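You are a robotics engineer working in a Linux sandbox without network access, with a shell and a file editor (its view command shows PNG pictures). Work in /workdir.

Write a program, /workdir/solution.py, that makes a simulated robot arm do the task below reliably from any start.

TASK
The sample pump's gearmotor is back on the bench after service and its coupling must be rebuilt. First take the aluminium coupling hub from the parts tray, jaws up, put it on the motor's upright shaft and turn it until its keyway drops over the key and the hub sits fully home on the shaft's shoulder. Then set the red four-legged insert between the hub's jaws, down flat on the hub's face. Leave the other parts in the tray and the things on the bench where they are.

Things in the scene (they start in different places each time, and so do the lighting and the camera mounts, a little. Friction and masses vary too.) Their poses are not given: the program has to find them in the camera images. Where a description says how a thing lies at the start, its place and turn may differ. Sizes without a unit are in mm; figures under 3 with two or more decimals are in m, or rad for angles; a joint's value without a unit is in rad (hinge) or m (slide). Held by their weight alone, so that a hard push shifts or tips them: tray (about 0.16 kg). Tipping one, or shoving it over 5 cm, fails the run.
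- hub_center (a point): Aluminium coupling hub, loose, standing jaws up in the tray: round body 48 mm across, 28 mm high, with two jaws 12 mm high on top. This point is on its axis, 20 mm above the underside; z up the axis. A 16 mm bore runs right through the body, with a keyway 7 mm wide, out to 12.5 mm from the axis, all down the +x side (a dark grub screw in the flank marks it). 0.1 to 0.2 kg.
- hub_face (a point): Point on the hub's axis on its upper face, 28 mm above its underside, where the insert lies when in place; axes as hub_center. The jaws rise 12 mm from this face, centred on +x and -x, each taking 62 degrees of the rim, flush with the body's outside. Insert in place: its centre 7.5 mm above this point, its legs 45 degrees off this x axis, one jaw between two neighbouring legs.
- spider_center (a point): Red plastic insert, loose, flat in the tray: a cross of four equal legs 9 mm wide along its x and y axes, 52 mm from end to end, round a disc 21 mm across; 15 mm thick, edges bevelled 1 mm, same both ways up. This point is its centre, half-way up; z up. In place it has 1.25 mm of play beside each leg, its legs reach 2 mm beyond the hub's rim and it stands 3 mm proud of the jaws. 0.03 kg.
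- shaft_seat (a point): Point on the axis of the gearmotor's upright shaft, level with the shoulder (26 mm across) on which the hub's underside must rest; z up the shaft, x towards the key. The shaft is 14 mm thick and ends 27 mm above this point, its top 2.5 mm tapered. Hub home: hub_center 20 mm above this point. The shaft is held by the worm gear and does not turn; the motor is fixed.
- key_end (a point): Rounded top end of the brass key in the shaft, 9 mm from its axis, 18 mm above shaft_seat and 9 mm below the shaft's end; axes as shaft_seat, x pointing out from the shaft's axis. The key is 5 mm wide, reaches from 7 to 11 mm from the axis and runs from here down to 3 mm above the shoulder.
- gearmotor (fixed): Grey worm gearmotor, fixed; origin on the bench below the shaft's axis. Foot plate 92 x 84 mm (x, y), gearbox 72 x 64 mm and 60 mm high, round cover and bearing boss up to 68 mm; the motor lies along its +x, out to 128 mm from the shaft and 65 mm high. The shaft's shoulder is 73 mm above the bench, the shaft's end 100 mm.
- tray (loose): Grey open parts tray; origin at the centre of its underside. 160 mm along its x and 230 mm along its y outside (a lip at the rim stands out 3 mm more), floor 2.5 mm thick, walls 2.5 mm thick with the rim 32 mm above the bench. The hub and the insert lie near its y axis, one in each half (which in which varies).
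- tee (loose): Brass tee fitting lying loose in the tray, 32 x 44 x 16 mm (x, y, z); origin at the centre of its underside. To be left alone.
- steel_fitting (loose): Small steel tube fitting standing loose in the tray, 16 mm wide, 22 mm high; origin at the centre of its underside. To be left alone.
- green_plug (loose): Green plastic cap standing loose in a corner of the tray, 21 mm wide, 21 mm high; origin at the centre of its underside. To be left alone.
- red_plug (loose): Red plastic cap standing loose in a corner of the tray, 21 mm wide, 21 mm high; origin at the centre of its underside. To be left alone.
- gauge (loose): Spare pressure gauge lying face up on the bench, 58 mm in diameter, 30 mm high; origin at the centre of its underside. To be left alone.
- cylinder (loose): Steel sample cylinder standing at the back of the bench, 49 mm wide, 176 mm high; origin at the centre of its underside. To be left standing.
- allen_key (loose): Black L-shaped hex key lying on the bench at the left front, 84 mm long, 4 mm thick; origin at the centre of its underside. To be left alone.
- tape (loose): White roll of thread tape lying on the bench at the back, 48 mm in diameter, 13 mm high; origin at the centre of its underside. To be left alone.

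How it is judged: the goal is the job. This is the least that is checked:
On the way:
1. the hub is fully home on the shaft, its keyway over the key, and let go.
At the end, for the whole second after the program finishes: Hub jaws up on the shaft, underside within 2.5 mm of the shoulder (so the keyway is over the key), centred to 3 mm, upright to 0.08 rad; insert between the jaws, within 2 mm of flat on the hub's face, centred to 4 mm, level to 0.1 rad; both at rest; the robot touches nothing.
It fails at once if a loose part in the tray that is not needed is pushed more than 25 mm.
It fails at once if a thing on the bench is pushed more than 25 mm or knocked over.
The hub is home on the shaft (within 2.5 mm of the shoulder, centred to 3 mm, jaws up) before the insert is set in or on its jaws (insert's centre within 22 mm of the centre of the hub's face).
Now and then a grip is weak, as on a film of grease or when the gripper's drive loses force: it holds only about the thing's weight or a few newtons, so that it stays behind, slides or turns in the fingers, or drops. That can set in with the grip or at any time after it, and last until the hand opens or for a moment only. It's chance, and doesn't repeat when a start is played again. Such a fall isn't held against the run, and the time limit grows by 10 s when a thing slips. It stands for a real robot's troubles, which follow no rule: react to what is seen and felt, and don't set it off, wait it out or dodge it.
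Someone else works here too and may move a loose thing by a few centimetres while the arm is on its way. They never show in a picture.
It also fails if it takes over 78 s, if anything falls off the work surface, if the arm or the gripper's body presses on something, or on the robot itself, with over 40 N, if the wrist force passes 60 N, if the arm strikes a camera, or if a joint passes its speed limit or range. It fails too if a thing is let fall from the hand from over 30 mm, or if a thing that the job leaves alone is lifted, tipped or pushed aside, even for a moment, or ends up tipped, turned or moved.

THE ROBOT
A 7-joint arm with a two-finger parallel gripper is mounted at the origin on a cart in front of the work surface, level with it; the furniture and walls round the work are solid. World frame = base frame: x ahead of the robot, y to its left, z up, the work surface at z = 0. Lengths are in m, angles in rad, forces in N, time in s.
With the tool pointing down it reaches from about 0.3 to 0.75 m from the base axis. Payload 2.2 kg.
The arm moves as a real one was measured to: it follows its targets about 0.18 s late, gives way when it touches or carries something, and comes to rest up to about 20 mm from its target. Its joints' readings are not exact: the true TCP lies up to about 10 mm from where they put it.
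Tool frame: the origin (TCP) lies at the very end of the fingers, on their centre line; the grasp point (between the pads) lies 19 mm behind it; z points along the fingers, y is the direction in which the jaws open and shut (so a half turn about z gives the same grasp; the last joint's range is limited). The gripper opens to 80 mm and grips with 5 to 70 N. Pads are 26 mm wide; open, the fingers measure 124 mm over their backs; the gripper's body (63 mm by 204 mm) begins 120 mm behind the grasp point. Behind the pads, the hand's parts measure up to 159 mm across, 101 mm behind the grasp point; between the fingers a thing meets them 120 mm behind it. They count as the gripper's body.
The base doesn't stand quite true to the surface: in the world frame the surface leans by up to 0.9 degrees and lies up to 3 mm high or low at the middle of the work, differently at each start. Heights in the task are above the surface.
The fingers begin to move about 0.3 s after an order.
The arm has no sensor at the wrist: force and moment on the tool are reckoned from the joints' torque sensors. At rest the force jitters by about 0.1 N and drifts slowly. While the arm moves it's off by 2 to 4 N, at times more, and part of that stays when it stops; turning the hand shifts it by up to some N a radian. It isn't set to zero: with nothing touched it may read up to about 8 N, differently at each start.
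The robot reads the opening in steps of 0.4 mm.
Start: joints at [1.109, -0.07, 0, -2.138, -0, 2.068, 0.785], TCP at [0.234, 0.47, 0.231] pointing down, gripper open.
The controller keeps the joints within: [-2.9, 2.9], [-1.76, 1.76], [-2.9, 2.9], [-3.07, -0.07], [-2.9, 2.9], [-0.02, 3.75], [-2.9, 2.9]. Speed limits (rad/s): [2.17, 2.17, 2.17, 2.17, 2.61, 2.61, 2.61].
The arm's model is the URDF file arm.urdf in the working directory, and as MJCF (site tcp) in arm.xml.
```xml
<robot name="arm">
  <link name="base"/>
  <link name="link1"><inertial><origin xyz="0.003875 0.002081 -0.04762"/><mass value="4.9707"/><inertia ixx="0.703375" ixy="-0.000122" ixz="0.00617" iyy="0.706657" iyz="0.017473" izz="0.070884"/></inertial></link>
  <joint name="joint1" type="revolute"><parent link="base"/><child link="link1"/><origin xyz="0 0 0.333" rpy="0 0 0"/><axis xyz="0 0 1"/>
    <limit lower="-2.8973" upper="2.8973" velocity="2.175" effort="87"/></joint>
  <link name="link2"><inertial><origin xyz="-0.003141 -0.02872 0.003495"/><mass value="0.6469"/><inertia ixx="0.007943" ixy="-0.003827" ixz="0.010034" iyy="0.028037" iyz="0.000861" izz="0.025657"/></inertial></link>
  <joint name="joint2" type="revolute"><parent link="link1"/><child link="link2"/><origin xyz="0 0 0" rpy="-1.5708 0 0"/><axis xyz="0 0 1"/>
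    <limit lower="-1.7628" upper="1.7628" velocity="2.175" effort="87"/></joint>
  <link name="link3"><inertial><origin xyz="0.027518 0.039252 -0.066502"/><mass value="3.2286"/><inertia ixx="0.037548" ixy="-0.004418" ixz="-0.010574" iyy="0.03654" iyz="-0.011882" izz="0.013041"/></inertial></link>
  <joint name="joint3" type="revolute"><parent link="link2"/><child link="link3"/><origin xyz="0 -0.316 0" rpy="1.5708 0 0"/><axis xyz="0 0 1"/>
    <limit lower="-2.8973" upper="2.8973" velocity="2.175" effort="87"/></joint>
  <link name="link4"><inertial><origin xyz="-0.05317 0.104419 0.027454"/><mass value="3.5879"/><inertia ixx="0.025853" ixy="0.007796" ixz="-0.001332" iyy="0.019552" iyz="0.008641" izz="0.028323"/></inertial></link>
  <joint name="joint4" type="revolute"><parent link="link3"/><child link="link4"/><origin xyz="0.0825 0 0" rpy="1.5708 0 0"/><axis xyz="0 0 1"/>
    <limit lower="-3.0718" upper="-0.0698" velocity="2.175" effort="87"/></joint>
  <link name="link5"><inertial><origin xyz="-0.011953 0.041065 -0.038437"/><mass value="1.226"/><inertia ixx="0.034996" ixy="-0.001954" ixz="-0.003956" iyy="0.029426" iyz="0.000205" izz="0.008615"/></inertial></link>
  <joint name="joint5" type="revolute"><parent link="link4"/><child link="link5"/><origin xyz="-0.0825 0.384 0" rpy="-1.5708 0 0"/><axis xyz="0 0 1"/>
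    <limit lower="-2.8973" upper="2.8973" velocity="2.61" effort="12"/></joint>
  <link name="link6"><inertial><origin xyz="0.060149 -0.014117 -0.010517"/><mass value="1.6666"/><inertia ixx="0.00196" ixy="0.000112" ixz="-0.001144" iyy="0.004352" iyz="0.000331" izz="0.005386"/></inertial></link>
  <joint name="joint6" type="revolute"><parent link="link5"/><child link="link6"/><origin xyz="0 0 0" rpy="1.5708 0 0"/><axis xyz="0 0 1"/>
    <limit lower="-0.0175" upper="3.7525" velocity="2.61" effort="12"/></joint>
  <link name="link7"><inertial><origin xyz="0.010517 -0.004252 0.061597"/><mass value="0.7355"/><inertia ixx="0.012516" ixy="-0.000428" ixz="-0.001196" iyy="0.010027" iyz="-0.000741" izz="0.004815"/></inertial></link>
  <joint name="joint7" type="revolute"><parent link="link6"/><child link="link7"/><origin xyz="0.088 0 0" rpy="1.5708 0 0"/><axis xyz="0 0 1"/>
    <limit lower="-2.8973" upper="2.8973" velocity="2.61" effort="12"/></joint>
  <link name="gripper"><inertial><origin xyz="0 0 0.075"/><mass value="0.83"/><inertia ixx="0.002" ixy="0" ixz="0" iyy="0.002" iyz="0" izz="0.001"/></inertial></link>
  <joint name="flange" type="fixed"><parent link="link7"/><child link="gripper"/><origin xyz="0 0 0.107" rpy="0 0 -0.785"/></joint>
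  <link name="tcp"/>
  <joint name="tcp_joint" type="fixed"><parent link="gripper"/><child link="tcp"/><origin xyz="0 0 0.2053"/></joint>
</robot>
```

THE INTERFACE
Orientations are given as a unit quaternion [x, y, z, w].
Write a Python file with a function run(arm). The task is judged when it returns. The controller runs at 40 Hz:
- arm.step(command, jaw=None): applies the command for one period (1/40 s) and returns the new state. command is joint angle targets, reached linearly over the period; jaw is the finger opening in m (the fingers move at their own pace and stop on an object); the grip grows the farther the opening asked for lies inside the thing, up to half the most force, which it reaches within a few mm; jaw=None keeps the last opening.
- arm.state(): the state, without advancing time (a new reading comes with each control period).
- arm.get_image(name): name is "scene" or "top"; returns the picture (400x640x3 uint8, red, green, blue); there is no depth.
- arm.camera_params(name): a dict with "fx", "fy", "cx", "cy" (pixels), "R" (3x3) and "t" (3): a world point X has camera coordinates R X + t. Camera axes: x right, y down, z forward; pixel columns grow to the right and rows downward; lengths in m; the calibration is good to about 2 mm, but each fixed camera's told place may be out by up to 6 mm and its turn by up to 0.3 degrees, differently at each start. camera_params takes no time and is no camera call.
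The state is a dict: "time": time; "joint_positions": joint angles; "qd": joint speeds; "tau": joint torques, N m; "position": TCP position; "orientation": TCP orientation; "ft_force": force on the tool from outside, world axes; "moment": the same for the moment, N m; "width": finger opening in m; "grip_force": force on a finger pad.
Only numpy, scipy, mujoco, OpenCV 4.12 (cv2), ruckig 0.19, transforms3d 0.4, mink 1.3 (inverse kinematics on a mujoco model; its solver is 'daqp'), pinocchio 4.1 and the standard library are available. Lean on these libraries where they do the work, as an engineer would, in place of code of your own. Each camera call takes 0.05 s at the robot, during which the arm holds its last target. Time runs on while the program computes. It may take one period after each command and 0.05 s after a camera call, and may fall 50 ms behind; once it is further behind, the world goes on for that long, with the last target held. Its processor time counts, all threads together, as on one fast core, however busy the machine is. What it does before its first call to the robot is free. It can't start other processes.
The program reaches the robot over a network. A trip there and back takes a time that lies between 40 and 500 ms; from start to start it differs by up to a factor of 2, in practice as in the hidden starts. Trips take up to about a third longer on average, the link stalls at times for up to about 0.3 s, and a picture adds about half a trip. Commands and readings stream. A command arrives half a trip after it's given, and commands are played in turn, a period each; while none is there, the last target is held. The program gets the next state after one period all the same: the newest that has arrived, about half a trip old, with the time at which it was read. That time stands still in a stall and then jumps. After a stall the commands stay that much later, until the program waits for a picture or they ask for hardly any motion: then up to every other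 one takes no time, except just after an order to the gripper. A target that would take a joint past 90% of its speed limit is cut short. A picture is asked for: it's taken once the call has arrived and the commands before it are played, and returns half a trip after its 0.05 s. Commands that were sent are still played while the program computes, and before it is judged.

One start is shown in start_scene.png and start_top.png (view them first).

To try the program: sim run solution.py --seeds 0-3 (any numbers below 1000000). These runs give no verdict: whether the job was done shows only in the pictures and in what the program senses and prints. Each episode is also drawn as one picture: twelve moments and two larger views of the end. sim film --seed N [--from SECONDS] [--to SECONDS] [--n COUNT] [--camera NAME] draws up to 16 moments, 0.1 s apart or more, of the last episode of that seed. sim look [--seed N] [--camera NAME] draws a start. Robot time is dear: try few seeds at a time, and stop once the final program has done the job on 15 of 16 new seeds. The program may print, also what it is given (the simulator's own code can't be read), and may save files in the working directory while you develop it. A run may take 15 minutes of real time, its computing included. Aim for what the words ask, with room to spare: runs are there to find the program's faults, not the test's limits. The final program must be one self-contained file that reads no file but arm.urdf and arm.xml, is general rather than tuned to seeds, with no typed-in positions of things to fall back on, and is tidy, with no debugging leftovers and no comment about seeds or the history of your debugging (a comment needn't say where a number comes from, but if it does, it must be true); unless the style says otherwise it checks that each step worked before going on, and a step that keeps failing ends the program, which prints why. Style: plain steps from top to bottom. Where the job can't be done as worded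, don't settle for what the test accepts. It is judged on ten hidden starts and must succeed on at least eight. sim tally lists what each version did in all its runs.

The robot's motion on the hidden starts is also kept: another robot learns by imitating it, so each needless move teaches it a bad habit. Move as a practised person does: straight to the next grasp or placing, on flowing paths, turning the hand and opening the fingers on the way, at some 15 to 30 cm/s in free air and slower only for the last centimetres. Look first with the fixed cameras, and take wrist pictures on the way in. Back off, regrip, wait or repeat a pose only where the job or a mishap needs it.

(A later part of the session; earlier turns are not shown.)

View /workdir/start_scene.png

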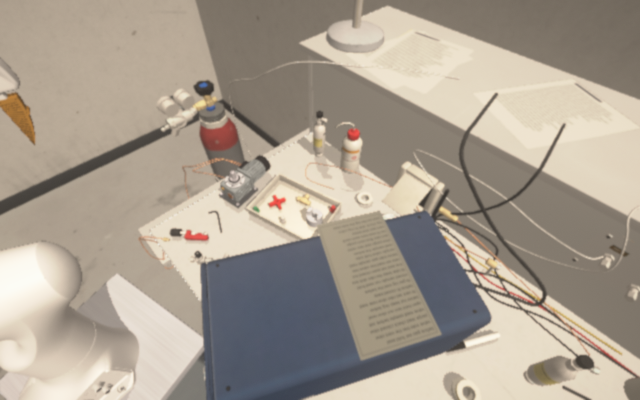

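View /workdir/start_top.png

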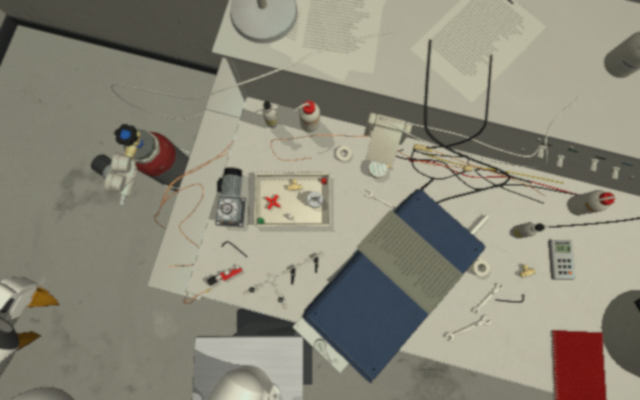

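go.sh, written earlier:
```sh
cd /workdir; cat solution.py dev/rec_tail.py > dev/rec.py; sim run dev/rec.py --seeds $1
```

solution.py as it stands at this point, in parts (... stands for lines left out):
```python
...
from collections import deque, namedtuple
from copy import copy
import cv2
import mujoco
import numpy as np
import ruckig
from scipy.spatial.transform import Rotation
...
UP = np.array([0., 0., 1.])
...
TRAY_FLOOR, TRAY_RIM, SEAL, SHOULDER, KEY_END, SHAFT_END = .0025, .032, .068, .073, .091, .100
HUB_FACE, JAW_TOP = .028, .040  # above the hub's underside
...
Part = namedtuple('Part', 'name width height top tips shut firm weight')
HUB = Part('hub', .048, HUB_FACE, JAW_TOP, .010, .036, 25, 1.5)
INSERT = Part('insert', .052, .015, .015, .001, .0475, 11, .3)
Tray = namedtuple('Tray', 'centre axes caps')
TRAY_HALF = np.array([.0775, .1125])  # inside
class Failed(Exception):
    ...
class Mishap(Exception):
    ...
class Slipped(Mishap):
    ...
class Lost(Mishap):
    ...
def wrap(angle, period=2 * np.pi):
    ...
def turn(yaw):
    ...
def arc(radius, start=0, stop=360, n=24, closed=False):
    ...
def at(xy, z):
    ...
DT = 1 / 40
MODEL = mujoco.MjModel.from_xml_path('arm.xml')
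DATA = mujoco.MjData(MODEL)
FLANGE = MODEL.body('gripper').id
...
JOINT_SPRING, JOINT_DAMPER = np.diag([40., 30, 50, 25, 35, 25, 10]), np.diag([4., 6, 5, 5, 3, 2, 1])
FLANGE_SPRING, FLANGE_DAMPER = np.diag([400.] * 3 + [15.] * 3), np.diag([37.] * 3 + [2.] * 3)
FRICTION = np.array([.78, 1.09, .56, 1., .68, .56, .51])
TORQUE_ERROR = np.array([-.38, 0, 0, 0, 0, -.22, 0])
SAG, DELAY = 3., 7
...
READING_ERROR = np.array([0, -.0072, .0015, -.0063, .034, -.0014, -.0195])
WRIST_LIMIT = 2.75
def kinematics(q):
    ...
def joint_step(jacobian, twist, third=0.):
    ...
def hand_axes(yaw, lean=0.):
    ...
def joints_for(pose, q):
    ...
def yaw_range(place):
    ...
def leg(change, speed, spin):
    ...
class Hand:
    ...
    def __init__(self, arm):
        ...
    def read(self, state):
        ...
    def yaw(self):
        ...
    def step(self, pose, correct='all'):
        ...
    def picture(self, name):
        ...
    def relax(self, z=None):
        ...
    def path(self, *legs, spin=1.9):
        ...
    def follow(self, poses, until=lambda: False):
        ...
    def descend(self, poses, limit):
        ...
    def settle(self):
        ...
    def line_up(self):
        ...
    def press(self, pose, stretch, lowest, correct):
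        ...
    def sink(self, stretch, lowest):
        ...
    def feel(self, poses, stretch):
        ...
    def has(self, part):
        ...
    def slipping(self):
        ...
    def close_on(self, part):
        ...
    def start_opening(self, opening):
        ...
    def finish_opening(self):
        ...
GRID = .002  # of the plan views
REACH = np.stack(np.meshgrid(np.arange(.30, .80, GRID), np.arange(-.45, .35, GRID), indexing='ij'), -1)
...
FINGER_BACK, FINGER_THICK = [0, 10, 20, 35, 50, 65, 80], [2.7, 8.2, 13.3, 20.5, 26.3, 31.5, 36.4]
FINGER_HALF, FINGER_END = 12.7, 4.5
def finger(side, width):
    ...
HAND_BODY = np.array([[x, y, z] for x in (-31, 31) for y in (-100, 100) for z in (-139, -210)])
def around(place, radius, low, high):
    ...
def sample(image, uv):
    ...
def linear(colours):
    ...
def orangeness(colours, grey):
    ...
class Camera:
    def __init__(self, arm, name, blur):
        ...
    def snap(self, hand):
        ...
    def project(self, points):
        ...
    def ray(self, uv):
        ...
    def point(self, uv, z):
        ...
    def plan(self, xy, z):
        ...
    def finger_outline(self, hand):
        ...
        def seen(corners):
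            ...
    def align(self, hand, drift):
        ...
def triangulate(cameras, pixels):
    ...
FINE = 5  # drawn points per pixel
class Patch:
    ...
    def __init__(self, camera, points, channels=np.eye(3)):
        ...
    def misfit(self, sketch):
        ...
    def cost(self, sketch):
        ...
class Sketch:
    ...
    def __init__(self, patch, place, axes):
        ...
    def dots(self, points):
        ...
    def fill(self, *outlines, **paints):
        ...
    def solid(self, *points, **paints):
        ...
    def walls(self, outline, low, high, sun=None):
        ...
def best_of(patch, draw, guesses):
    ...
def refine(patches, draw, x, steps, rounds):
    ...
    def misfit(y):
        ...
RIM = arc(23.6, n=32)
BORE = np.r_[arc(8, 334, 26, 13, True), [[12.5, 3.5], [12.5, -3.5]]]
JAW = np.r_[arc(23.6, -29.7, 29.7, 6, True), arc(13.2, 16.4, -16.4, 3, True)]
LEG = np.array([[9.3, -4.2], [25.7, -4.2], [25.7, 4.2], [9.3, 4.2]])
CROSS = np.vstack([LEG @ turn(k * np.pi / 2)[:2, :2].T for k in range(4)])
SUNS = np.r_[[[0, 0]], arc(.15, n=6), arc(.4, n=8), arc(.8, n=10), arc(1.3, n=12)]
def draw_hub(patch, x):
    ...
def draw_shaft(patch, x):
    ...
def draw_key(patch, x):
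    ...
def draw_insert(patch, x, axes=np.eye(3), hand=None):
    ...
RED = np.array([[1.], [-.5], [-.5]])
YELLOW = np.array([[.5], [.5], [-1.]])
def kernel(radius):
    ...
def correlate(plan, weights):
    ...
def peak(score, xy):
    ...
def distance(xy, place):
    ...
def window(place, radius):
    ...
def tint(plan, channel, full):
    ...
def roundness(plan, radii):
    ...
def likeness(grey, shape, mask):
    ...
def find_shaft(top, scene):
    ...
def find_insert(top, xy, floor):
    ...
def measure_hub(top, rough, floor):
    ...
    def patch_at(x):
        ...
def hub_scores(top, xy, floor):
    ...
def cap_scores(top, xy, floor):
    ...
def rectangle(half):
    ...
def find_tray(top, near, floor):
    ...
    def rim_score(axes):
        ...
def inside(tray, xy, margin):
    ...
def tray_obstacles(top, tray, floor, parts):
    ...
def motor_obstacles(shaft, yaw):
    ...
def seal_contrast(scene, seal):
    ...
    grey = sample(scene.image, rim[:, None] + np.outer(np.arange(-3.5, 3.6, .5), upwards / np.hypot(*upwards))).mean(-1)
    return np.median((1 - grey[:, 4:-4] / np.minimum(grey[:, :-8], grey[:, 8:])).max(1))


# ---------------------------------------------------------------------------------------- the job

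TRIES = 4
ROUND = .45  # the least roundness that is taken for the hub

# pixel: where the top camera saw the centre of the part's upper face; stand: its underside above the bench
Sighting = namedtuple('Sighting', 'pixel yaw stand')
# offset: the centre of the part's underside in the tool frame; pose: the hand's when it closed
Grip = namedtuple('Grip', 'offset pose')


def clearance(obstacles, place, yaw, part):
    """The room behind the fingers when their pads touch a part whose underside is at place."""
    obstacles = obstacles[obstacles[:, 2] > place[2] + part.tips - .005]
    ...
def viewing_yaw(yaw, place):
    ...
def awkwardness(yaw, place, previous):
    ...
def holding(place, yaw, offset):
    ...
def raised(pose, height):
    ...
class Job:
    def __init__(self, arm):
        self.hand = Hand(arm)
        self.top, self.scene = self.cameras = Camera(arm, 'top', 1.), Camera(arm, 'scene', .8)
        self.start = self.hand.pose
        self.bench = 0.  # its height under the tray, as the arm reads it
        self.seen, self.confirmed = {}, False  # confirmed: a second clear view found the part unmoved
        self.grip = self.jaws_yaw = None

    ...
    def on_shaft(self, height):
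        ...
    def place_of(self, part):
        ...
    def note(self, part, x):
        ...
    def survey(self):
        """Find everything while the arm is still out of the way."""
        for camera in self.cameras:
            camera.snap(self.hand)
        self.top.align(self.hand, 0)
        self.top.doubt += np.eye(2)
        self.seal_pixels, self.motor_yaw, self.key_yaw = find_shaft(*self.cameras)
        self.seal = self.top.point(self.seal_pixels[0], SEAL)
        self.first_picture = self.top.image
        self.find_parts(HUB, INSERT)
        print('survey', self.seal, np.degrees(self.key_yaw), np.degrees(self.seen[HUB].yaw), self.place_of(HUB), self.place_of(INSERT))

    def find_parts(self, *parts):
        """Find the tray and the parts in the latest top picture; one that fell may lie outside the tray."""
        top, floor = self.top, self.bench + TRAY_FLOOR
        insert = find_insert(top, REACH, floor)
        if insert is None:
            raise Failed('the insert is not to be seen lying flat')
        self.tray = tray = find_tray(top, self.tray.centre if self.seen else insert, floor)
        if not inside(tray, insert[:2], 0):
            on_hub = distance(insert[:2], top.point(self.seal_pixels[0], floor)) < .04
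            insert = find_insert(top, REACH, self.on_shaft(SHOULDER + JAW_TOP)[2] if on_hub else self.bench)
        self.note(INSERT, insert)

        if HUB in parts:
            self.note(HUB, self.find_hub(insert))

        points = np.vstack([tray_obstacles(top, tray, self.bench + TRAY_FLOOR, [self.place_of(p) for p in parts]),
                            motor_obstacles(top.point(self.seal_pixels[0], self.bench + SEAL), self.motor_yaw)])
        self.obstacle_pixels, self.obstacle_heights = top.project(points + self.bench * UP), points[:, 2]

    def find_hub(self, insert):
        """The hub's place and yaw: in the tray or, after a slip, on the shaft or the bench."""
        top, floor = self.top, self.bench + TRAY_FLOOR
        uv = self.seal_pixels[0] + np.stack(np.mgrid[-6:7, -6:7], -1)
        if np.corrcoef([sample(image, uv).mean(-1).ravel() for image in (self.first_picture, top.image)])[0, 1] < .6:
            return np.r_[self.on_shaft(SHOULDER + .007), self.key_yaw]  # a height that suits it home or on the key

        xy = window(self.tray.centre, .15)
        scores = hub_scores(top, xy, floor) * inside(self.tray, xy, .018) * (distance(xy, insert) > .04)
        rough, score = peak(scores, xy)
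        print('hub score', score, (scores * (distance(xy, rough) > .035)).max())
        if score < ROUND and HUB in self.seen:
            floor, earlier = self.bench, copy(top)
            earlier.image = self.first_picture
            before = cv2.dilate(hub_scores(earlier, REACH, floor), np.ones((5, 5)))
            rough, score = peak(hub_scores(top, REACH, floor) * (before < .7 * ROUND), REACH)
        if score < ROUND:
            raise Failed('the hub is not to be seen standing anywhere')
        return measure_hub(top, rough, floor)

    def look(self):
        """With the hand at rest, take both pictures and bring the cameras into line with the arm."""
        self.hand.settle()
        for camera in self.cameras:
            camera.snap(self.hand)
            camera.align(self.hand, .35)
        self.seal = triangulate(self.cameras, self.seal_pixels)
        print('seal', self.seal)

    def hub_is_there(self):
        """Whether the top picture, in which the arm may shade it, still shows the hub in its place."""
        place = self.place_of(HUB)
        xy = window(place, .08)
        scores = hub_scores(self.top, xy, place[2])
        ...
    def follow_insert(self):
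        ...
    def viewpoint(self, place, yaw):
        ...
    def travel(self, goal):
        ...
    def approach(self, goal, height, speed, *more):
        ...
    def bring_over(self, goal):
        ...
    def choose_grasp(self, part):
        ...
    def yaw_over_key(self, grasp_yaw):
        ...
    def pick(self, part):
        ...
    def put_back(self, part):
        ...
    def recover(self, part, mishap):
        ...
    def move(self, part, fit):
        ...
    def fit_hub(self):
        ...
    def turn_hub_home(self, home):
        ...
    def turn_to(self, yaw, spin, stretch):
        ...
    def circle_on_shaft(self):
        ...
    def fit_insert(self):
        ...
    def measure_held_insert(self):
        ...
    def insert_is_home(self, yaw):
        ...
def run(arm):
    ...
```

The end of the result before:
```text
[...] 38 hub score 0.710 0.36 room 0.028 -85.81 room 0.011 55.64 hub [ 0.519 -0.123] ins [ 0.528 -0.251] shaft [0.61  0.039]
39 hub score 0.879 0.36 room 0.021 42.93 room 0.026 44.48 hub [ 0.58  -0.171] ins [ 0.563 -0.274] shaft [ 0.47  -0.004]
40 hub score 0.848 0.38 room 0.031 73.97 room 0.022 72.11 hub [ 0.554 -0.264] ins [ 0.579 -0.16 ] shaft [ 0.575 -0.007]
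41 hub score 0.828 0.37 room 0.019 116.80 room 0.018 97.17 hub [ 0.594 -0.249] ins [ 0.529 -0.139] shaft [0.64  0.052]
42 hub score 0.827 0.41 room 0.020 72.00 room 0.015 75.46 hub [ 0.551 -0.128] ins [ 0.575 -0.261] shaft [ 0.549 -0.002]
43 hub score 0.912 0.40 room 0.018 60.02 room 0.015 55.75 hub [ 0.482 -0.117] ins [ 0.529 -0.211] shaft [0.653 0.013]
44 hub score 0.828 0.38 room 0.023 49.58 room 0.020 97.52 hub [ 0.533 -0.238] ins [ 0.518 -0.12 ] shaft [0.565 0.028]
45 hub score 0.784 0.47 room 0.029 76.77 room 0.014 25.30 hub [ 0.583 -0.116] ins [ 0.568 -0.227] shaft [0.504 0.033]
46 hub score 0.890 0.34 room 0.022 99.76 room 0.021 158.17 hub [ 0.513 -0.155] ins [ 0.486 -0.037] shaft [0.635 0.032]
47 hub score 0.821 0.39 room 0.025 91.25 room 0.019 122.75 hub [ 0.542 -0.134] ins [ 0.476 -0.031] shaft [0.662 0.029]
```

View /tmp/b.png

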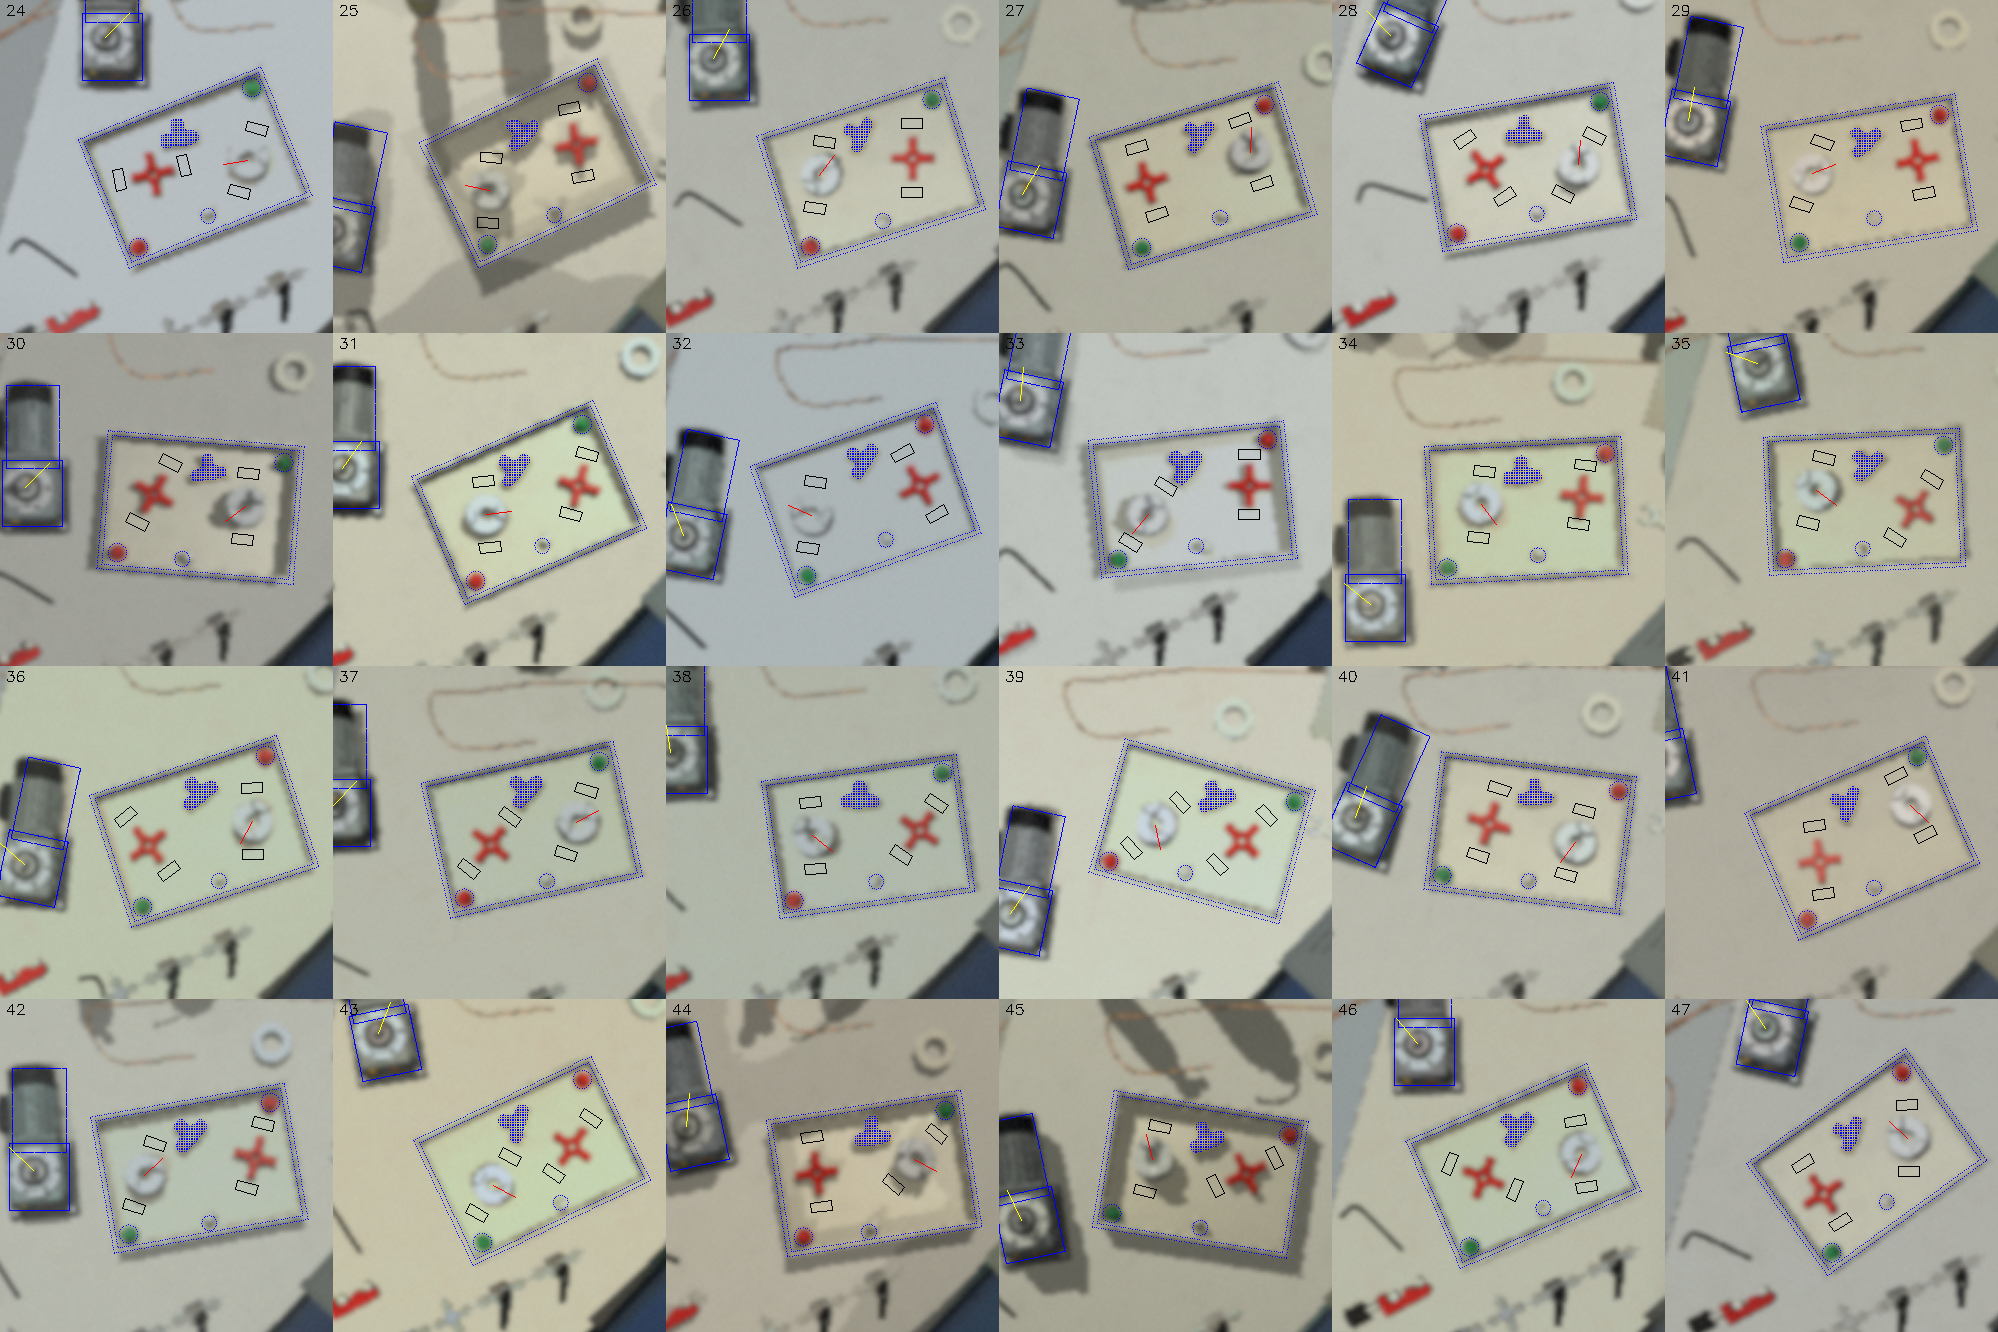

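```bash
cd /workdir && python - <<'E'
s=open('solution.py').read()
def rep(a,b,n=1):
    global s
    assert s.count(a)==n,(s.count(a),a)
    s=s.replace(a,b)
a=s.index("    def find_hub(");b=s.index("    def look(self)")
s=s[:a]+'''    def find_hub(self, insert):
        """The hub's place and yaw at the start: near the tray's long axis, in the half without the insert."""
        xy, floor = window(self.tray.centre, .15), self.bench + TRAY_FLOOR
        likely = inside(self.tray, xy, np.array([.04, .02])) & (distance(xy, insert) > .06)
        rough, score = peak(hub_scores(self.top, xy, floor) * likely, xy)
        print('hub score', score, (hub_scores(self.top, xy, floor) * likely * (distance(xy, rough) > .035)).max())
        if score < .3:
            raise Failed('the hub is not to be seen in the tray')
        self.first_view = View(copy(self.top), rough, score)
        return measure_hub(self.top, rough, floor)

    def find_hub_again(self):
        """The hub's place and yaw after a mishap: on the shaft, in the tray or on the bench."""
        first, floor = self.first_view, self.bench + TRAY_FLOOR
        uv = self.seal_pixels[0] + np.stack(np.mgrid[-6:7, -6:7], -1)
        shafts = [sample(camera.image, uv).mean(-1).ravel() for camera in (first.camera, self.top)]
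        if np.corrcoef(shafts)[0, 1] < .6:
            return np.r_[self.on_shaft(SHOULDER + .007), self.key_yaw]  # a height that suits it home or on the key

        xy = window(self.tray.centre, .26)
        other_things = cv2.dilate(hub_scores(first.camera, xy, floor), np.ones((5, 5))) > .3
        other_things &= distance(xy, first.hub) > .03
        rough, score = peak(hub_scores(self.top, xy, floor) * ~other_things, xy)
        print('hub again', score, first.score)
        if score < .6 * first.score + .05:
            raise Failed('the hub is not to be seen standing anywhere')
        return measure_hub(self.top, rough, floor if inside(self.tray, rough, 0) else self.bench)

'''+s[b:]
rep("ROUND = .45  # the least roundness that is taken for the hub\n","")
rep("        self.first_picture = self.top.image\n","")
rep("self.note(HUB, self.find_hub(insert))","self.note(HUB, self.find_hub_again() if self.first_view else self.find_hub(insert))")
rep("self.grip = self.jaws_yaw = None","self.first_view = self.grip = self.jaws_yaw = None")
rep("# offset: the centre of the part's","# the top camera with its first picture, and where and how clearly that showed the hub\nView = namedtuple('View', 'camera hub score')\n# offset: the centre of the part's")
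open('solution.py','w').write(s)
E
cd dev; python p7.py | cut -c1-30 | paste - - - -; cd ..; sh dev/go.sh 9; sh dev/go.sh 32-34
```

```text
0 hub score 0.776 0.28 room 0.	1 hub score 0.804 0.32 room 0.	2 hub score 0.856 0.29 room 0.	3 hub score 0.843 0.17 room 0.
4 hub score 0.738 0.12 room 0.	5 hub score 0.851 0.30 room 0.	6 hub score 0.485 0.33 room 0.	7 hub score 0.863 0.35 room 0.
8 hub score 0.910 0.40 room 0.	9 hub score 0.841 0.18 room 0.	10 hub score 0.891 0.26 room 0	11 hub score 0.789 0.42 room 0
12 hub score 0.892 0.17 room 0	13 hub score 0.833 0.16 room 0	14 hub score 0.876 0.17 room 0	15 hub score 0.663 0.19 room 0
16 hub score 0.745 0.38 room 0	17 hub score 0.880 0.25 room 0	18 hub score 0.835 0.29 room 0	19 hub score 0.868 0.35 room 0
20 hub score 0.746 0.31 room 0	21 hub score 0.743 0.14 room 0	22 hub score 0.873 0.36 room 0	23 hub score 0.794 0.43 room 0
24 hub score 0.547 0.19 room 0	25 hub score 0.794 0.35 room 0	26 hub score 0.863 0.20 room 0	27 hub score 0.762 0.18 room 0
28 hub score 0.803 0.36 room 0	29 hub score 0.868 0.18 room 0	30 hub score 0.790 0.28 room 0	31 hub score 0.888 0.25 room 0
32 hub score 0.454 0.21 room 0	33 hub score 0.716 0.39 room 0	34 hub score 0.916 0.32 room 0	35 hub score 0.888 0.24 room 0
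36 hub score 0.766 0.27 room 0	37 hub score 0.839 0.16 room 0	38 hub score 0.710 0.24 room 0	39 hub score 0.879 0.19 room 0
40 hub score 0.848 0.24 room 0	41 hub score 0.828 0.20 room 0	42 hub score 0.827 0.38 room 0	43 hub score 0.912 0.15 room 0
44 hub score 0.828 0.25 room 0	45 hub score 0.784 0.37 room 0	46 hub score 0.890 0.24 room 0	47 hub score 0.821 0.32 room 0
seed 9: ran (32.66 s, 0.77 s of it while the program computed)
  peaks (forces smoothed over 0.04 s; joint_speed as a share of its limit): {'wrist_N': 9.05, 'joint_speed': 0.57}
  printed:
    0.2 align top 65 [ 0.4374 -3.7135] [320.5215 183.6475]
    0.7 hub score 0.8415178 0.15362376
    0.9 survey [0.6604 0.018  0.068 ] 55.0 140.32886252168896 [ 0.5063 -0.2146  0.0025] [ 0.4985 -0.0923  0.0025]
    0.9 room 0.034007554318226864 90.78263134634275
    4.7 align top 25 [-0.8239  1.1776] [319.7601 184.7253]
    4.8 align scene 81 [-1.2722  0.8447] [318.5113 203.9487]
    4.8 seal [0.6628 0.015  0.0735]
    4.8 hub there 0.8157259 0.8157259
    6.8 grip hub [-0.0004  0.      0.0095] 0.014732360365025898 0.0027675836488454536
    9.1 align top 15 [2.1245 0.131 ] [320.3624 184.8646]
    9.2 align scene 35 [-0.1379 -0.3148] [318.418  203.8541]
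    9.2 seal [0.6642 0.0168 0.0709]
    12.2 sunk -0.0023648255743140972
    12.2 home -0.0023648255743140972 [ 0.0032 -0.0002 -0.0354] False 1.3776382100685414
    12.4 insert [ 0.502  -0.0926  0.0053] [ 0.502  -0.0926  0.0053  0.2315]
    12.9 seal contrast -0.008705258
    12.9 room 0.01697442789325326 103.26174263847237
    15.2 align top 35 [-0.6005 -0.1976] [319.9596 184.7638]
    15.3 align scene 83 [ 0.1659 -0.025 ] [318.5471 203.8032]
    15.3 seal [0.6633 0.0158 0.0721]
    15.3 insert [ 0.5018 -0.0939  0.0053] [ 0.5017 -0.0939  0.0053  0.2354]
    15.3 room 0.01684551634019758 103.48542125803758
    17.1 touch -0.0028109404952359057 -4.335684639045212e-05 0.004112725480733562
    17.7 grip insert [-0.      0.      0.0005] 0.0036682266674917807 0.000656643153609548
    19.8 align top 27 [-0.3016  0.0581] [319.7375 184.8168]
    19.9 align scene 69 [-0.0063  0.9857] [318.418  204.2725]
    19.9 seal [0.6628 0.0146 0.075 ]
    20.0 held 0.047872 16.631877282634377 [-0.      0.      0.0005] [-0.0019  0.0009 -0.0006] 3.113034461486296 [array([55.1618]), array([115.6351])]
    20.4 Trying again: the grip on the insert gave way.
    27.4 align top 23 [-0.3935 -0.415 ] [319.5117 184.667 ]
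    27.6 align scene 60 [0.0754 0.2208] [318.4514 204.3616]
    27.6 seal [0.6619 0.0137 0.0766]
    27.6 held 0.047872 16.805289373733103 [-0.      0.      0.0005] [-0.0021  0.0006 -0.001 ] 2.827099879026429 [array([54.7482]), array([123.5791])]
    29.7 sunk 0.00223778340448455 [ 0.0011 -0.0001 -0.0138]
    31.3 final [-0.0003  0.0008  0.    ] 0.5536934670552578 [53.5114]
    31.3 The hub is home on the shaft and the insert lies between its jaws.
    saved r_30af_1
seed 9 drawn, picture: /workdir/pics/film_23_9.png
1 run
seed 32: ran (26.88 s, 0.91 s of it while the program computed)
  peaks (forces smoothed over 0.04 s; joint_speed as a share of its limit): {'wrist_N': 9.55, 'joint_speed': 0.75}
  printed:
    0.3 align top 65 [-4.4805 -0.2377] [315.6432 187.1122]
    0.8 hub score 0.45420918 0.14696887
    1.1 survey [0.5173 0.0424 0.068 ] 20.0 71.39623293186644 [ 0.5497 -0.1059  0.0025] [ 0.5878 -0.2359  0.0025]
    1.1 room 0.019418255011743702 82.79774899602494
    4.7 align top 40 [1.1019 0.2258] [316.6817 187.313 ]
    4.8 align scene 72 [-0.4759  1.4587] [319.2985 204.5406]
    4.8 seal [0.5178 0.0453 0.0693]
    4.8 hub there 0.4086765 0.41381395
    6.8 grip hub [-0.0003 -0.      0.0098] 0.01296918726317925 0.0006464332080255361
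    8.6 align top 16 [-0.594  -0.2639] [316.5345 187.1634]
    8.8 align scene 64 [0.1406 0.521 ] [319.3779 204.8974]
    8.8 seal [0.517  0.0443 0.0721]
    11.0 sunk -0.00442491617150545
    11.0 home -0.00442491617150545 [ 0.0022 -0.0001 -0.0375] False 0.2642888284017371
    11.2 insert [ 0.5879 -0.2331  0.0031] [ 0.5879 -0.2331  0.0031  0.5161]
    11.7 seal contrast -0.005363941
    11.7 room 0.023211659556893496 119.57053337438333
    14.0 align top 20 [0.0991 0.179 ] [316.6098 187.2611]
    14.2 align scene 85 [-0.1341  0.0555] [319.2576 204.9463]
    14.2 seal [0.5175 0.0445 0.0717]
    14.2 insert [ 0.5882 -0.2328  0.0031] [ 0.5882 -0.2328  0.0031  0.5231]
    14.2 room 0.022356817345955047 119.97324567241722
    15.9 touch 0.002331068282280982 0.002977501490306518 0.003704958901344327
    16.5 grip insert [ 0.0004 -0.      0.0009] 0.007071609798042999 0.003677501490306518
    17.1 Trying again: the grip on the insert gave way.
    21.7 align top 14 [ 0.213  -0.4555] [316.7257 187.0436]
    21.9 align scene 83 [ 0.0371 -0.3447] [319.3194 204.7422]
    21.9 seal [0.5171 0.0448 0.0709]
    21.9 held 0.047872 16.654415954835713 [ 0.0004 -0.      0.0009] [ 0.0003 -0.0001  0.0008] 0.1666678522258608 [array([106.5885]), array([188.9125])]
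    23.9 sunk -0.0015304573742481453 [ 0.0017  0.0001 -0.0175]
    25.5 final [ 0.001  -0.0011 -0.    ] 0.8271590036556911 [53.9125]
    25.5 The hub is home on the shaft and the insert lies between its jaws.
    saved r_8c89_0
seed 33: ran (24.47 s, 0.87 s of it while the program computed)
  peaks (forces smoothed over 0.04 s; joint_speed as a share of its limit): {'wrist_N': 8.05, 'joint_speed': 0.83}
  printed:
    0.2 align top 57 [-0.0724 -0.4747] [320.0155 186.8787]
    0.8 hub score 0.7091979 0.33653006
    1.0 survey [0.6175 0.0326 0.068 ] 355.0 139.76980331567393 [ 0.4891 -0.1149  0.0025] [ 0.5259 -0.237   0.0025]
    1.0 room 0.019211313234158714 60.42515038972007
    4.4 align top 25 [0.1517 0.277 ] [320.1457 187.1254]
    4.5 align scene 72 [1.4673 0.9801] [321.2374 204.0719]
    4.5 seal [0.6183 0.0329 0.0685]
    4.5 hub there 0.7344568 0.7344568
    6.4 grip hub [-0.0004  0.      0.0095] 0.012280163923509224 0.00023573942318780294
    9.4 align top 20 [ 0.1162 -0.1033] [320.2289 187.0598]
    9.5 align scene 50 [0.3195 0.581 ] [321.3762 204.2937]
    9.5 seal [0.6178 0.0328 0.0699]
    11.7 sunk -0.003382399420522625
    11.7 home -0.003382399420522625 [ 0.0018 -0.0008 -0.0364] False -0.014310224829485348
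    11.8 insert [ 0.5264 -0.2362  0.0027] [ 0.5264 -0.2362  0.0027  0.0019]
    12.4 seal contrast 0.006351769
    12.4 room 0.005636781945642777 -89.8887507225286
    14.6 align top 28 [-0.0844  0.2711] [320.1707 187.2554]
    14.8 align scene 62 [-0.0048  0.6078] [321.3421 204.7489]
    14.8 seal [0.618  0.0323 0.072 ]
    14.8 insert [ 0.527  -0.2363  0.0027] [ 0.5271 -0.2366  0.0027  0.0028]
    14.8 room 0.005586497170509627 -89.83691717958361
    16.4 touch 0.0006402718916133227 0.0008760113148011256 0.003999714909443813
    16.9 grip insert [0.0001 0.     0.001 ] 0.00511119809122873 0.0015760113148011257
    19.3 align top 19 [ 0.0968 -0.1064] [320.2415 187.1994]
    19.4 align scene 50 [ 0.099  -0.1152] [321.4334 204.6678]
    19.4 seal [0.6179 0.0326 0.0717]
    19.4 held 0.048928 35.000033400719985 [0.0001 0.     0.001 ] [ 0.0018 -0.0001 -0.0006] -0.16273853593838628 [array([90.0879]), array([131.0692])]
    21.5 sunk -0.0026458562365553884 [ 0.0011  0.0001 -0.0186]
    23.1 final [-0.     -0.0006  0.    ] 0.10300959752881944 [128.602]
    23.1 The hub is home on the shaft and the insert lies between its jaws.
    saved r_d76b_0
seed 34: ran (26.0 s, 0.9 s of it while the program computed)
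  peaks (forces smoothed over 0.04 s; joint_speed as a share of its limit): {'wrist_N': 11.71, 'joint_speed': 0.83}
  printed:
    0.2 align top 65 [3.7869 1.3282] [323.8412 188.6805]
    0.8 hub score 0.90975046 0.3123254
    1.0 survey [ 0.4646 -0.0315  0.068 ] 55.0 214.78193458459916 [ 0.5897 -0.158   0.0025] [ 0.6019 -0.2786  0.0025]
    1.0 room 0.020119118273105915 84.43328025069007
    4.8 align top 28 [-1.3414  0.0427] [322.6256 188.7639]
    4.9 align scene 72 [-0.3302 -0.0919] [319.4525 203.0179]
    4.9 seal [ 0.4652 -0.0346  0.064 ]
    4.9 hub there 0.9100515 0.9100515
    6.9 grip hub [-0.0004 -0.      0.0096] 0.01011672006444267 -0.001985062206481758
    9.8 align top 15 [-0.1916 -0.8931] [322.6209 188.4194]
    10.0 align scene 83 [0.5862 1.01  ] [319.8764 203.7807]
    10.0 seal [ 0.4638 -0.0355  0.0697]
    12.3 sunk -0.004133107641024439
    12.3 home -0.004133107641024439 [ 0.0013 -0.0034 -0.0372] False -0.42015147270367864
    12.4 insert [ 0.6013 -0.2824  0.0005] [ 0.6012 -0.2824  0.0005  1.4581]
    13.0 seal contrast 0.0011928678
    13.0 room 0.0047181665556527315 -96.45951554095964
    15.5 align top 18 [-0.1851  0.2408] [322.509  188.5553]
    15.6 align scene 58 [-0.2852 -0.6396] [319.6551 203.5538]
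    15.6 seal [ 0.4643 -0.0355  0.0682]
    15.6 insert [ 0.6016 -0.2828  0.0005] [ 0.6014 -0.2829  0.0005  1.4601]
    15.6 room 0.004605428887922036 -96.34088748407684
    17.3 touch 0.0006817969482819236 -0.0013032652581998344 0.00016423346528997296
    17.8 grip insert [-0.      0.      0.0008] 0.0026783897042992333 -0.0006032652581998343
    20.9 align top 17 [-0.0945 -0.468 ] [322.488  188.3488]
    21.1 align scene 93 [0.3804 0.282 ] [319.948  203.7206]
    21.1 seal [ 0.4635 -0.0358  0.0701]
    21.1 held 0.048928 35.00007298076525 [-0.      0.      0.0008] [ 0.0009 -0.0004 -0.0011] 0.26490334524819464 [array([106.0367]), array([140.5939])]
    23.0 sunk -0.0011059278870312883 [ 0.0016 -0.0004 -0.0171]
    24.6 final [ 0.0008  0.0007 -0.    ] 0.6358406554193581 [175.1588]
    24.6 The hub is home on the shaft and the insert lies between its jaws.
    saved r_b909_0
seed 32 drawn, picture: /workdir/pics/film_26_32.png
seed 33 drawn, picture: /workdir/pics/film_26_33.png
seed 34 drawn, picture: /workdir/pics/film_26_34.png
3 run
```

```bash
cd /workdir && sim tally | tail -6; cd dev; python - <<'E'
import pickle,numpy as np
np.set_printoptions(precision=1,suppress=True,linewidth=200)
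for f,spans in (('r_30af_1',[(17.5,18,1),(19.8,21,2),(21,25.5,6)]),('r_8c89_0',[(16.3,19.5,2)])):
  d=pickle.load(open(f'../data/{f}.pkl','rb'))
  for a,b,k in spans:
    L=[l for l in d['log'] if a<l['time']<b]
    for l in L[::k]: print(round(l['time'],2),1e3*l['position'],round(1e3*l['jaw']),round(1e3*l['width'],1),round(l['grip_force'],1))
    print()
E
```

```text
version 5, dev/rec.py: 4 runs, on seeds 3-6; peak wrist force 14 N, highest fall 44 mm, largest shift of a thing to be left alone 4 mm
version 6, dev/rec.py: 2 runs, on seeds 3,6; peak wrist force 16 N, highest fall 0 mm, largest shift of a thing to be left alone 0 mm
version 7, dev/rec.py: 3 runs, on seeds 6-8; peak wrist force 14 N, highest fall 0 mm, largest shift of a thing to be left alone 2 mm
version 8, dev/rec.py: 4 runs, on seeds 9-12; peak wrist force 16 N, highest fall 1 mm, largest shift of a thing to be left alone 1 mm
version 9, dev/rec.py: 4 runs, on seeds 9,32-34; peak wrist force 12 N, highest fall 1 mm, largest shift of a thing to be left alone 0 mm
The program as it stands hasn't run.
17.52 [503.1 -97.6   3. ] 48 65.5 0.0
17.54 [503.  -97.6   2.9] 48 63.4 0.0
17.57 [503.  -97.6   2.9] 48 61.2 0.0
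17.59 [502.9 -97.6   2.8] 48 58.8 0.0
17.62 [502.9 -97.6   2.6] 48 56.3 0.0
17.64 [502.8 -97.5   2.5] 48 53.9 0.0
17.67 [502.7 -97.5   2.4] 48 51.4 0.9
17.69 [502.7 -97.5   2.3] 48 50.0 6.3
17.71 [502.7 -97.5   2.3] 48 49.3 20.7
17.73 [502.7 -97.5   2.3] 48 48.9 32.8
17.77 [502.7 -97.5   2.3] 48 48.9 35.0
17.79 [502.7 -97.5   2.3] 48 48.9 35.0
17.82 [502.7 -97.5   2.3] 48 48.9 35.0
17.83 [502.8 -97.5   2.3] 48 48.9 35.0
17.87 [502.7 -97.5   2.3] 48 48.9 35.0
17.89 [502.7 -97.5   2.3] 48 48.9 35.0
17.92 [502.8 -97.5   2.4] 48 48.9 35.0
17.94 [502.8 -97.5   2.4] 48 48.9 35.0
17.97 [503.  -97.6   2.7] 48 48.9 35.0
17.99 [503.2 -97.6   3.2] 48 48.9 35.0

20.02 [666.2  -2.3 145.2] 48 47.9 16.6
20.22 [666.   -2.4 145.3] 48 47.9 16.6
20.27 [666.1  -2.4 145.3] 48 47.9 16.6
20.32 [666.   -2.4 145.3] 48 47.9 16.6
20.37 [666.1  -2.4 145.3] 48 47.9 16.6
20.42 [666.1  -2.4 145.3] 48 47.9 16.6
20.46 [666.1  -2.4 145.3] 48 47.9 16.6
20.52 [666.1  -2.4 145.4] 48 47.9 16.6
20.57 [666.2  -2.4 145.5] 48 47.9 16.6
20.62 [666.3  -2.4 145.6] 48 47.9 16.6
20.67 [666.5  -2.4 145.8] 48 47.9 16.6
20.71 [666.9  -2.3 146.3] 48 47.9 16.6
20.77 [667.4  -2.4 148.2] 48 47.9 16.6
20.82 [667.7  -2.7 151.3] 48 47.9 16.6
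20.87 [667.8  -3.  156.2] 48 47.9 16.6
20.92 [667.8  -3.3 162.3] 48 47.9 16.6
20.97 [667.7  -3.4 169.2] 48 47.9 16.6

21.02 [667.6  -3.3 176.2] 48 47.9 16.6
21.17 [667.1  -3.  193.2] 48 47.9 16.6
21.32 [666.   -3.6 197.6] 48 47.9 16.6
21.47 [655.9 -10.1 195.8] 48 47.9 16.6
21.62 [633.1 -25.3 195.6] 48 47.9 16.6
21.77 [603.9 -43.6 197. ] 48 47.9 16.6
21.92 [574.5 -60.5 197.3] 48 47.9 16.6
22.07 [545.5 -76.9 196.4] 48 47.9 16.6
22.22 [519.  -92.6 195.5] 48 47.9 16.6
22.37 [ 503.9 -101.2  191.3] 48 47.9 16.6
22.52 [ 500.9 -101.5  176.1] 48 47.9 16.6
22.66 [ 501.7 -101.2  157.7] 48 47.9 16.6
22.82 [ 502.5 -101.   138.3] 48 47.9 16.6
22.97 [ 502.6 -100.5  120.5] 48 47.9 16.6
23.12 [ 502.4 -100.   102.7] 48 47.9 16.6
23.27 [502.2 -99.6  84.8] 48 47.9 16.6
23.41 [502.3 -99.1  67.8] 48 47.9 16.6
23.57 [502.4 -98.7  48.6] 48 47.9 16.6
23.72 [502.5 -98.2  30.6] 48 47.9 16.6
23.87 [502.5 -97.7  12.8] 48 47.9 16.6
24.02 [502.3 -97.4   1.6] 48 47.9 17.4
24.17 [503.5 -97.6   1.9] 64 47.9 16.9
24.32 [503.4 -97.6   1.9] 64 47.9 16.9
24.47 [503.5 -97.7   1.9] 64 53.5 0.1
24.62 [503.5 -97.7   1.9] 64 63.4 0.2
24.77 [503.5 -97.6   2. ] 48 64.1 0.1
24.92 [502.9 -97.6   1.9] 48 64.1 0.1
25.07 [502.9 -97.6   1.9] 48 64.1 0.1
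25.21 [502.9 -97.5   1.8] 48 57.0 0.1
25.37 [502.9 -97.5   1.9] 48 48.2 15.2

16.32 [ 588.2 -238.8    5.3] 48 68.6 0.0
16.37 [ 588.2 -238.8    5.3] 48 64.4 0.0
16.42 [ 588.2 -238.8    5.3] 48 59.5 0.0
16.47 [ 588.2 -238.7    5.2] 48 54.6 0.2
16.52 [ 588.2 -238.7    5.2] 48 50.3 4.8
16.56 [ 588.2 -238.8    5.2] 48 48.9 30.0
16.62 [ 588.2 -238.8    5.2] 48 48.6 35.0
16.66 [ 588.2 -238.8    5.2] 48 48.6 35.0
16.71 [ 588.2 -238.8    5.2] 48 48.6 35.0
16.77 [ 588.2 -238.8    5.3] 48 48.6 35.0
16.82 [ 588.1 -238.7    5.8] 48 48.6 35.0
16.87 [ 587.9 -238.7    7.6] 48 48.6 35.0
16.92 [ 587.7 -238.7   11.2] 48 48.6 35.0
16.97 [ 587.6 -238.8   16.9] 48 48.6 10.9
17.02 [ 587.6 -238.9   24.7] 48 50.7 2.8
17.07 [ 587.6 -239.1   34.4] 48 50.0 4.7
17.11 [ 587.4 -239.2   42.8] 48 48.6 10.1
17.17 [ 587.5 -239.4   51.9] 48 47.9 12.4
17.22 [ 587.5 -239.5   56.3] 48 47.9 12.9
17.27 [ 587.5 -239.5   57.6] 48 47.9 13.1
17.32 [ 587.3 -239.4   57. ] 48 47.9 13.1
17.37 [ 587.  -239.3   56.4] 48 47.9 13.2
17.42 [ 586.8 -239.2   55.9] 48 47.9 13.2
17.47 [ 586.8 -239.2   54.7] 48 47.9 13.2
17.52 [ 587.  -239.2   52.8] 48 47.9 13.2
17.56 [ 587.3 -239.3   50.3] 48 47.9 13.2
17.62 [ 587.7 -239.3   45.4] 48 47.9 13.2
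17.67 [ 587.9 -239.3   39.8] 48 47.9 13.2
17.72 [ 588.  -239.2   33.7] 48 47.9 13.2
17.76 [ 588.  -239.2   28.3] 48 47.9 13.2
17.81 [ 588.  -239.1   22.1] 48 47.9 13.2
17.87 [ 588.  -238.9   15.2] 48 47.9 13.2
17.92 [ 587.9 -238.8   10.1] 48 47.9 13.2
17.97 [ 588.1 -238.7    6.8] 48 47.9 14.5
18.01 [ 588.5 -239.     7.5] 64 47.9 13.7
18.07 [ 589.1 -239.2    8. ] 64 47.9 13.2
18.12 [ 589.1 -239.1    7.9] 64 47.9 13.3
18.17 [ 589.1 -239.2    7.8] 64 47.9 13.3
18.22 [ 589.1 -239.2    7.8] 64 47.9 13.3
18.26 [ 589.1 -239.1    7.8] 64 47.9 13.3
18.32 [ 589.1 -239.2    7.8] 64 47.9 13.3
18.37 [ 589.1 -239.2    7.8] 64 49.6 5.2
18.41 [ 589.1 -239.2    7.8] 64 52.4 0.0
18.47 [ 589.1 -239.2    7.8] 64 57.7 0.0
18.51 [ 589.1 -239.2    7.8] 64 61.2 0.0
18.57 [ 589.1 -239.2    7.8] 64 63.4 0.0
18.62 [ 589.1 -239.1    7.8] 64 63.7 0.0
18.67 [ 589.1 -239.1    7.7] 64 64.1 0.0
18.72 [ 588.7 -239.     7.1] 64 64.1 0.0
18.77 [ 588.2 -238.8    6. ] 64 64.1 0.0
18.81 [ 587.9 -238.7    5.1] 48 64.1 0.0
18.87 [ 587.5 -238.5    4.2] 48 64.1 0.2
18.92 [ 587.4 -238.5    4.1] 48 64.1 0.3
18.97 [ 587.5 -238.5    4.1] 48 64.1 0.3
19.02 [ 587.6 -238.5    4.2] 48 64.1 0.2
19.07 [ 587.7 -238.6    4.2] 48 64.1 0.2
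19.12 [ 587.8 -238.6    4.3] 48 64.1 0.1
19.17 [ 587.8 -238.7    4.4] 48 62.3 0.0
19.22 [ 587.9 -238.6    4.4] 48 58.4 0.0
19.27 [ 587.9 -238.6    4.4] 48 53.9 0.0
19.32 [ 587.9 -238.7    4.5] 48 50.0 6.0
19.37 [ 587.8 -238.7    4.5] 48 48.6 13.6
19.41 [ 587.9 -238.6    4.5] 48 48.2 15.5
19.46 [ 587.9 -238.6    4.4] 48 47.9 16.3
```

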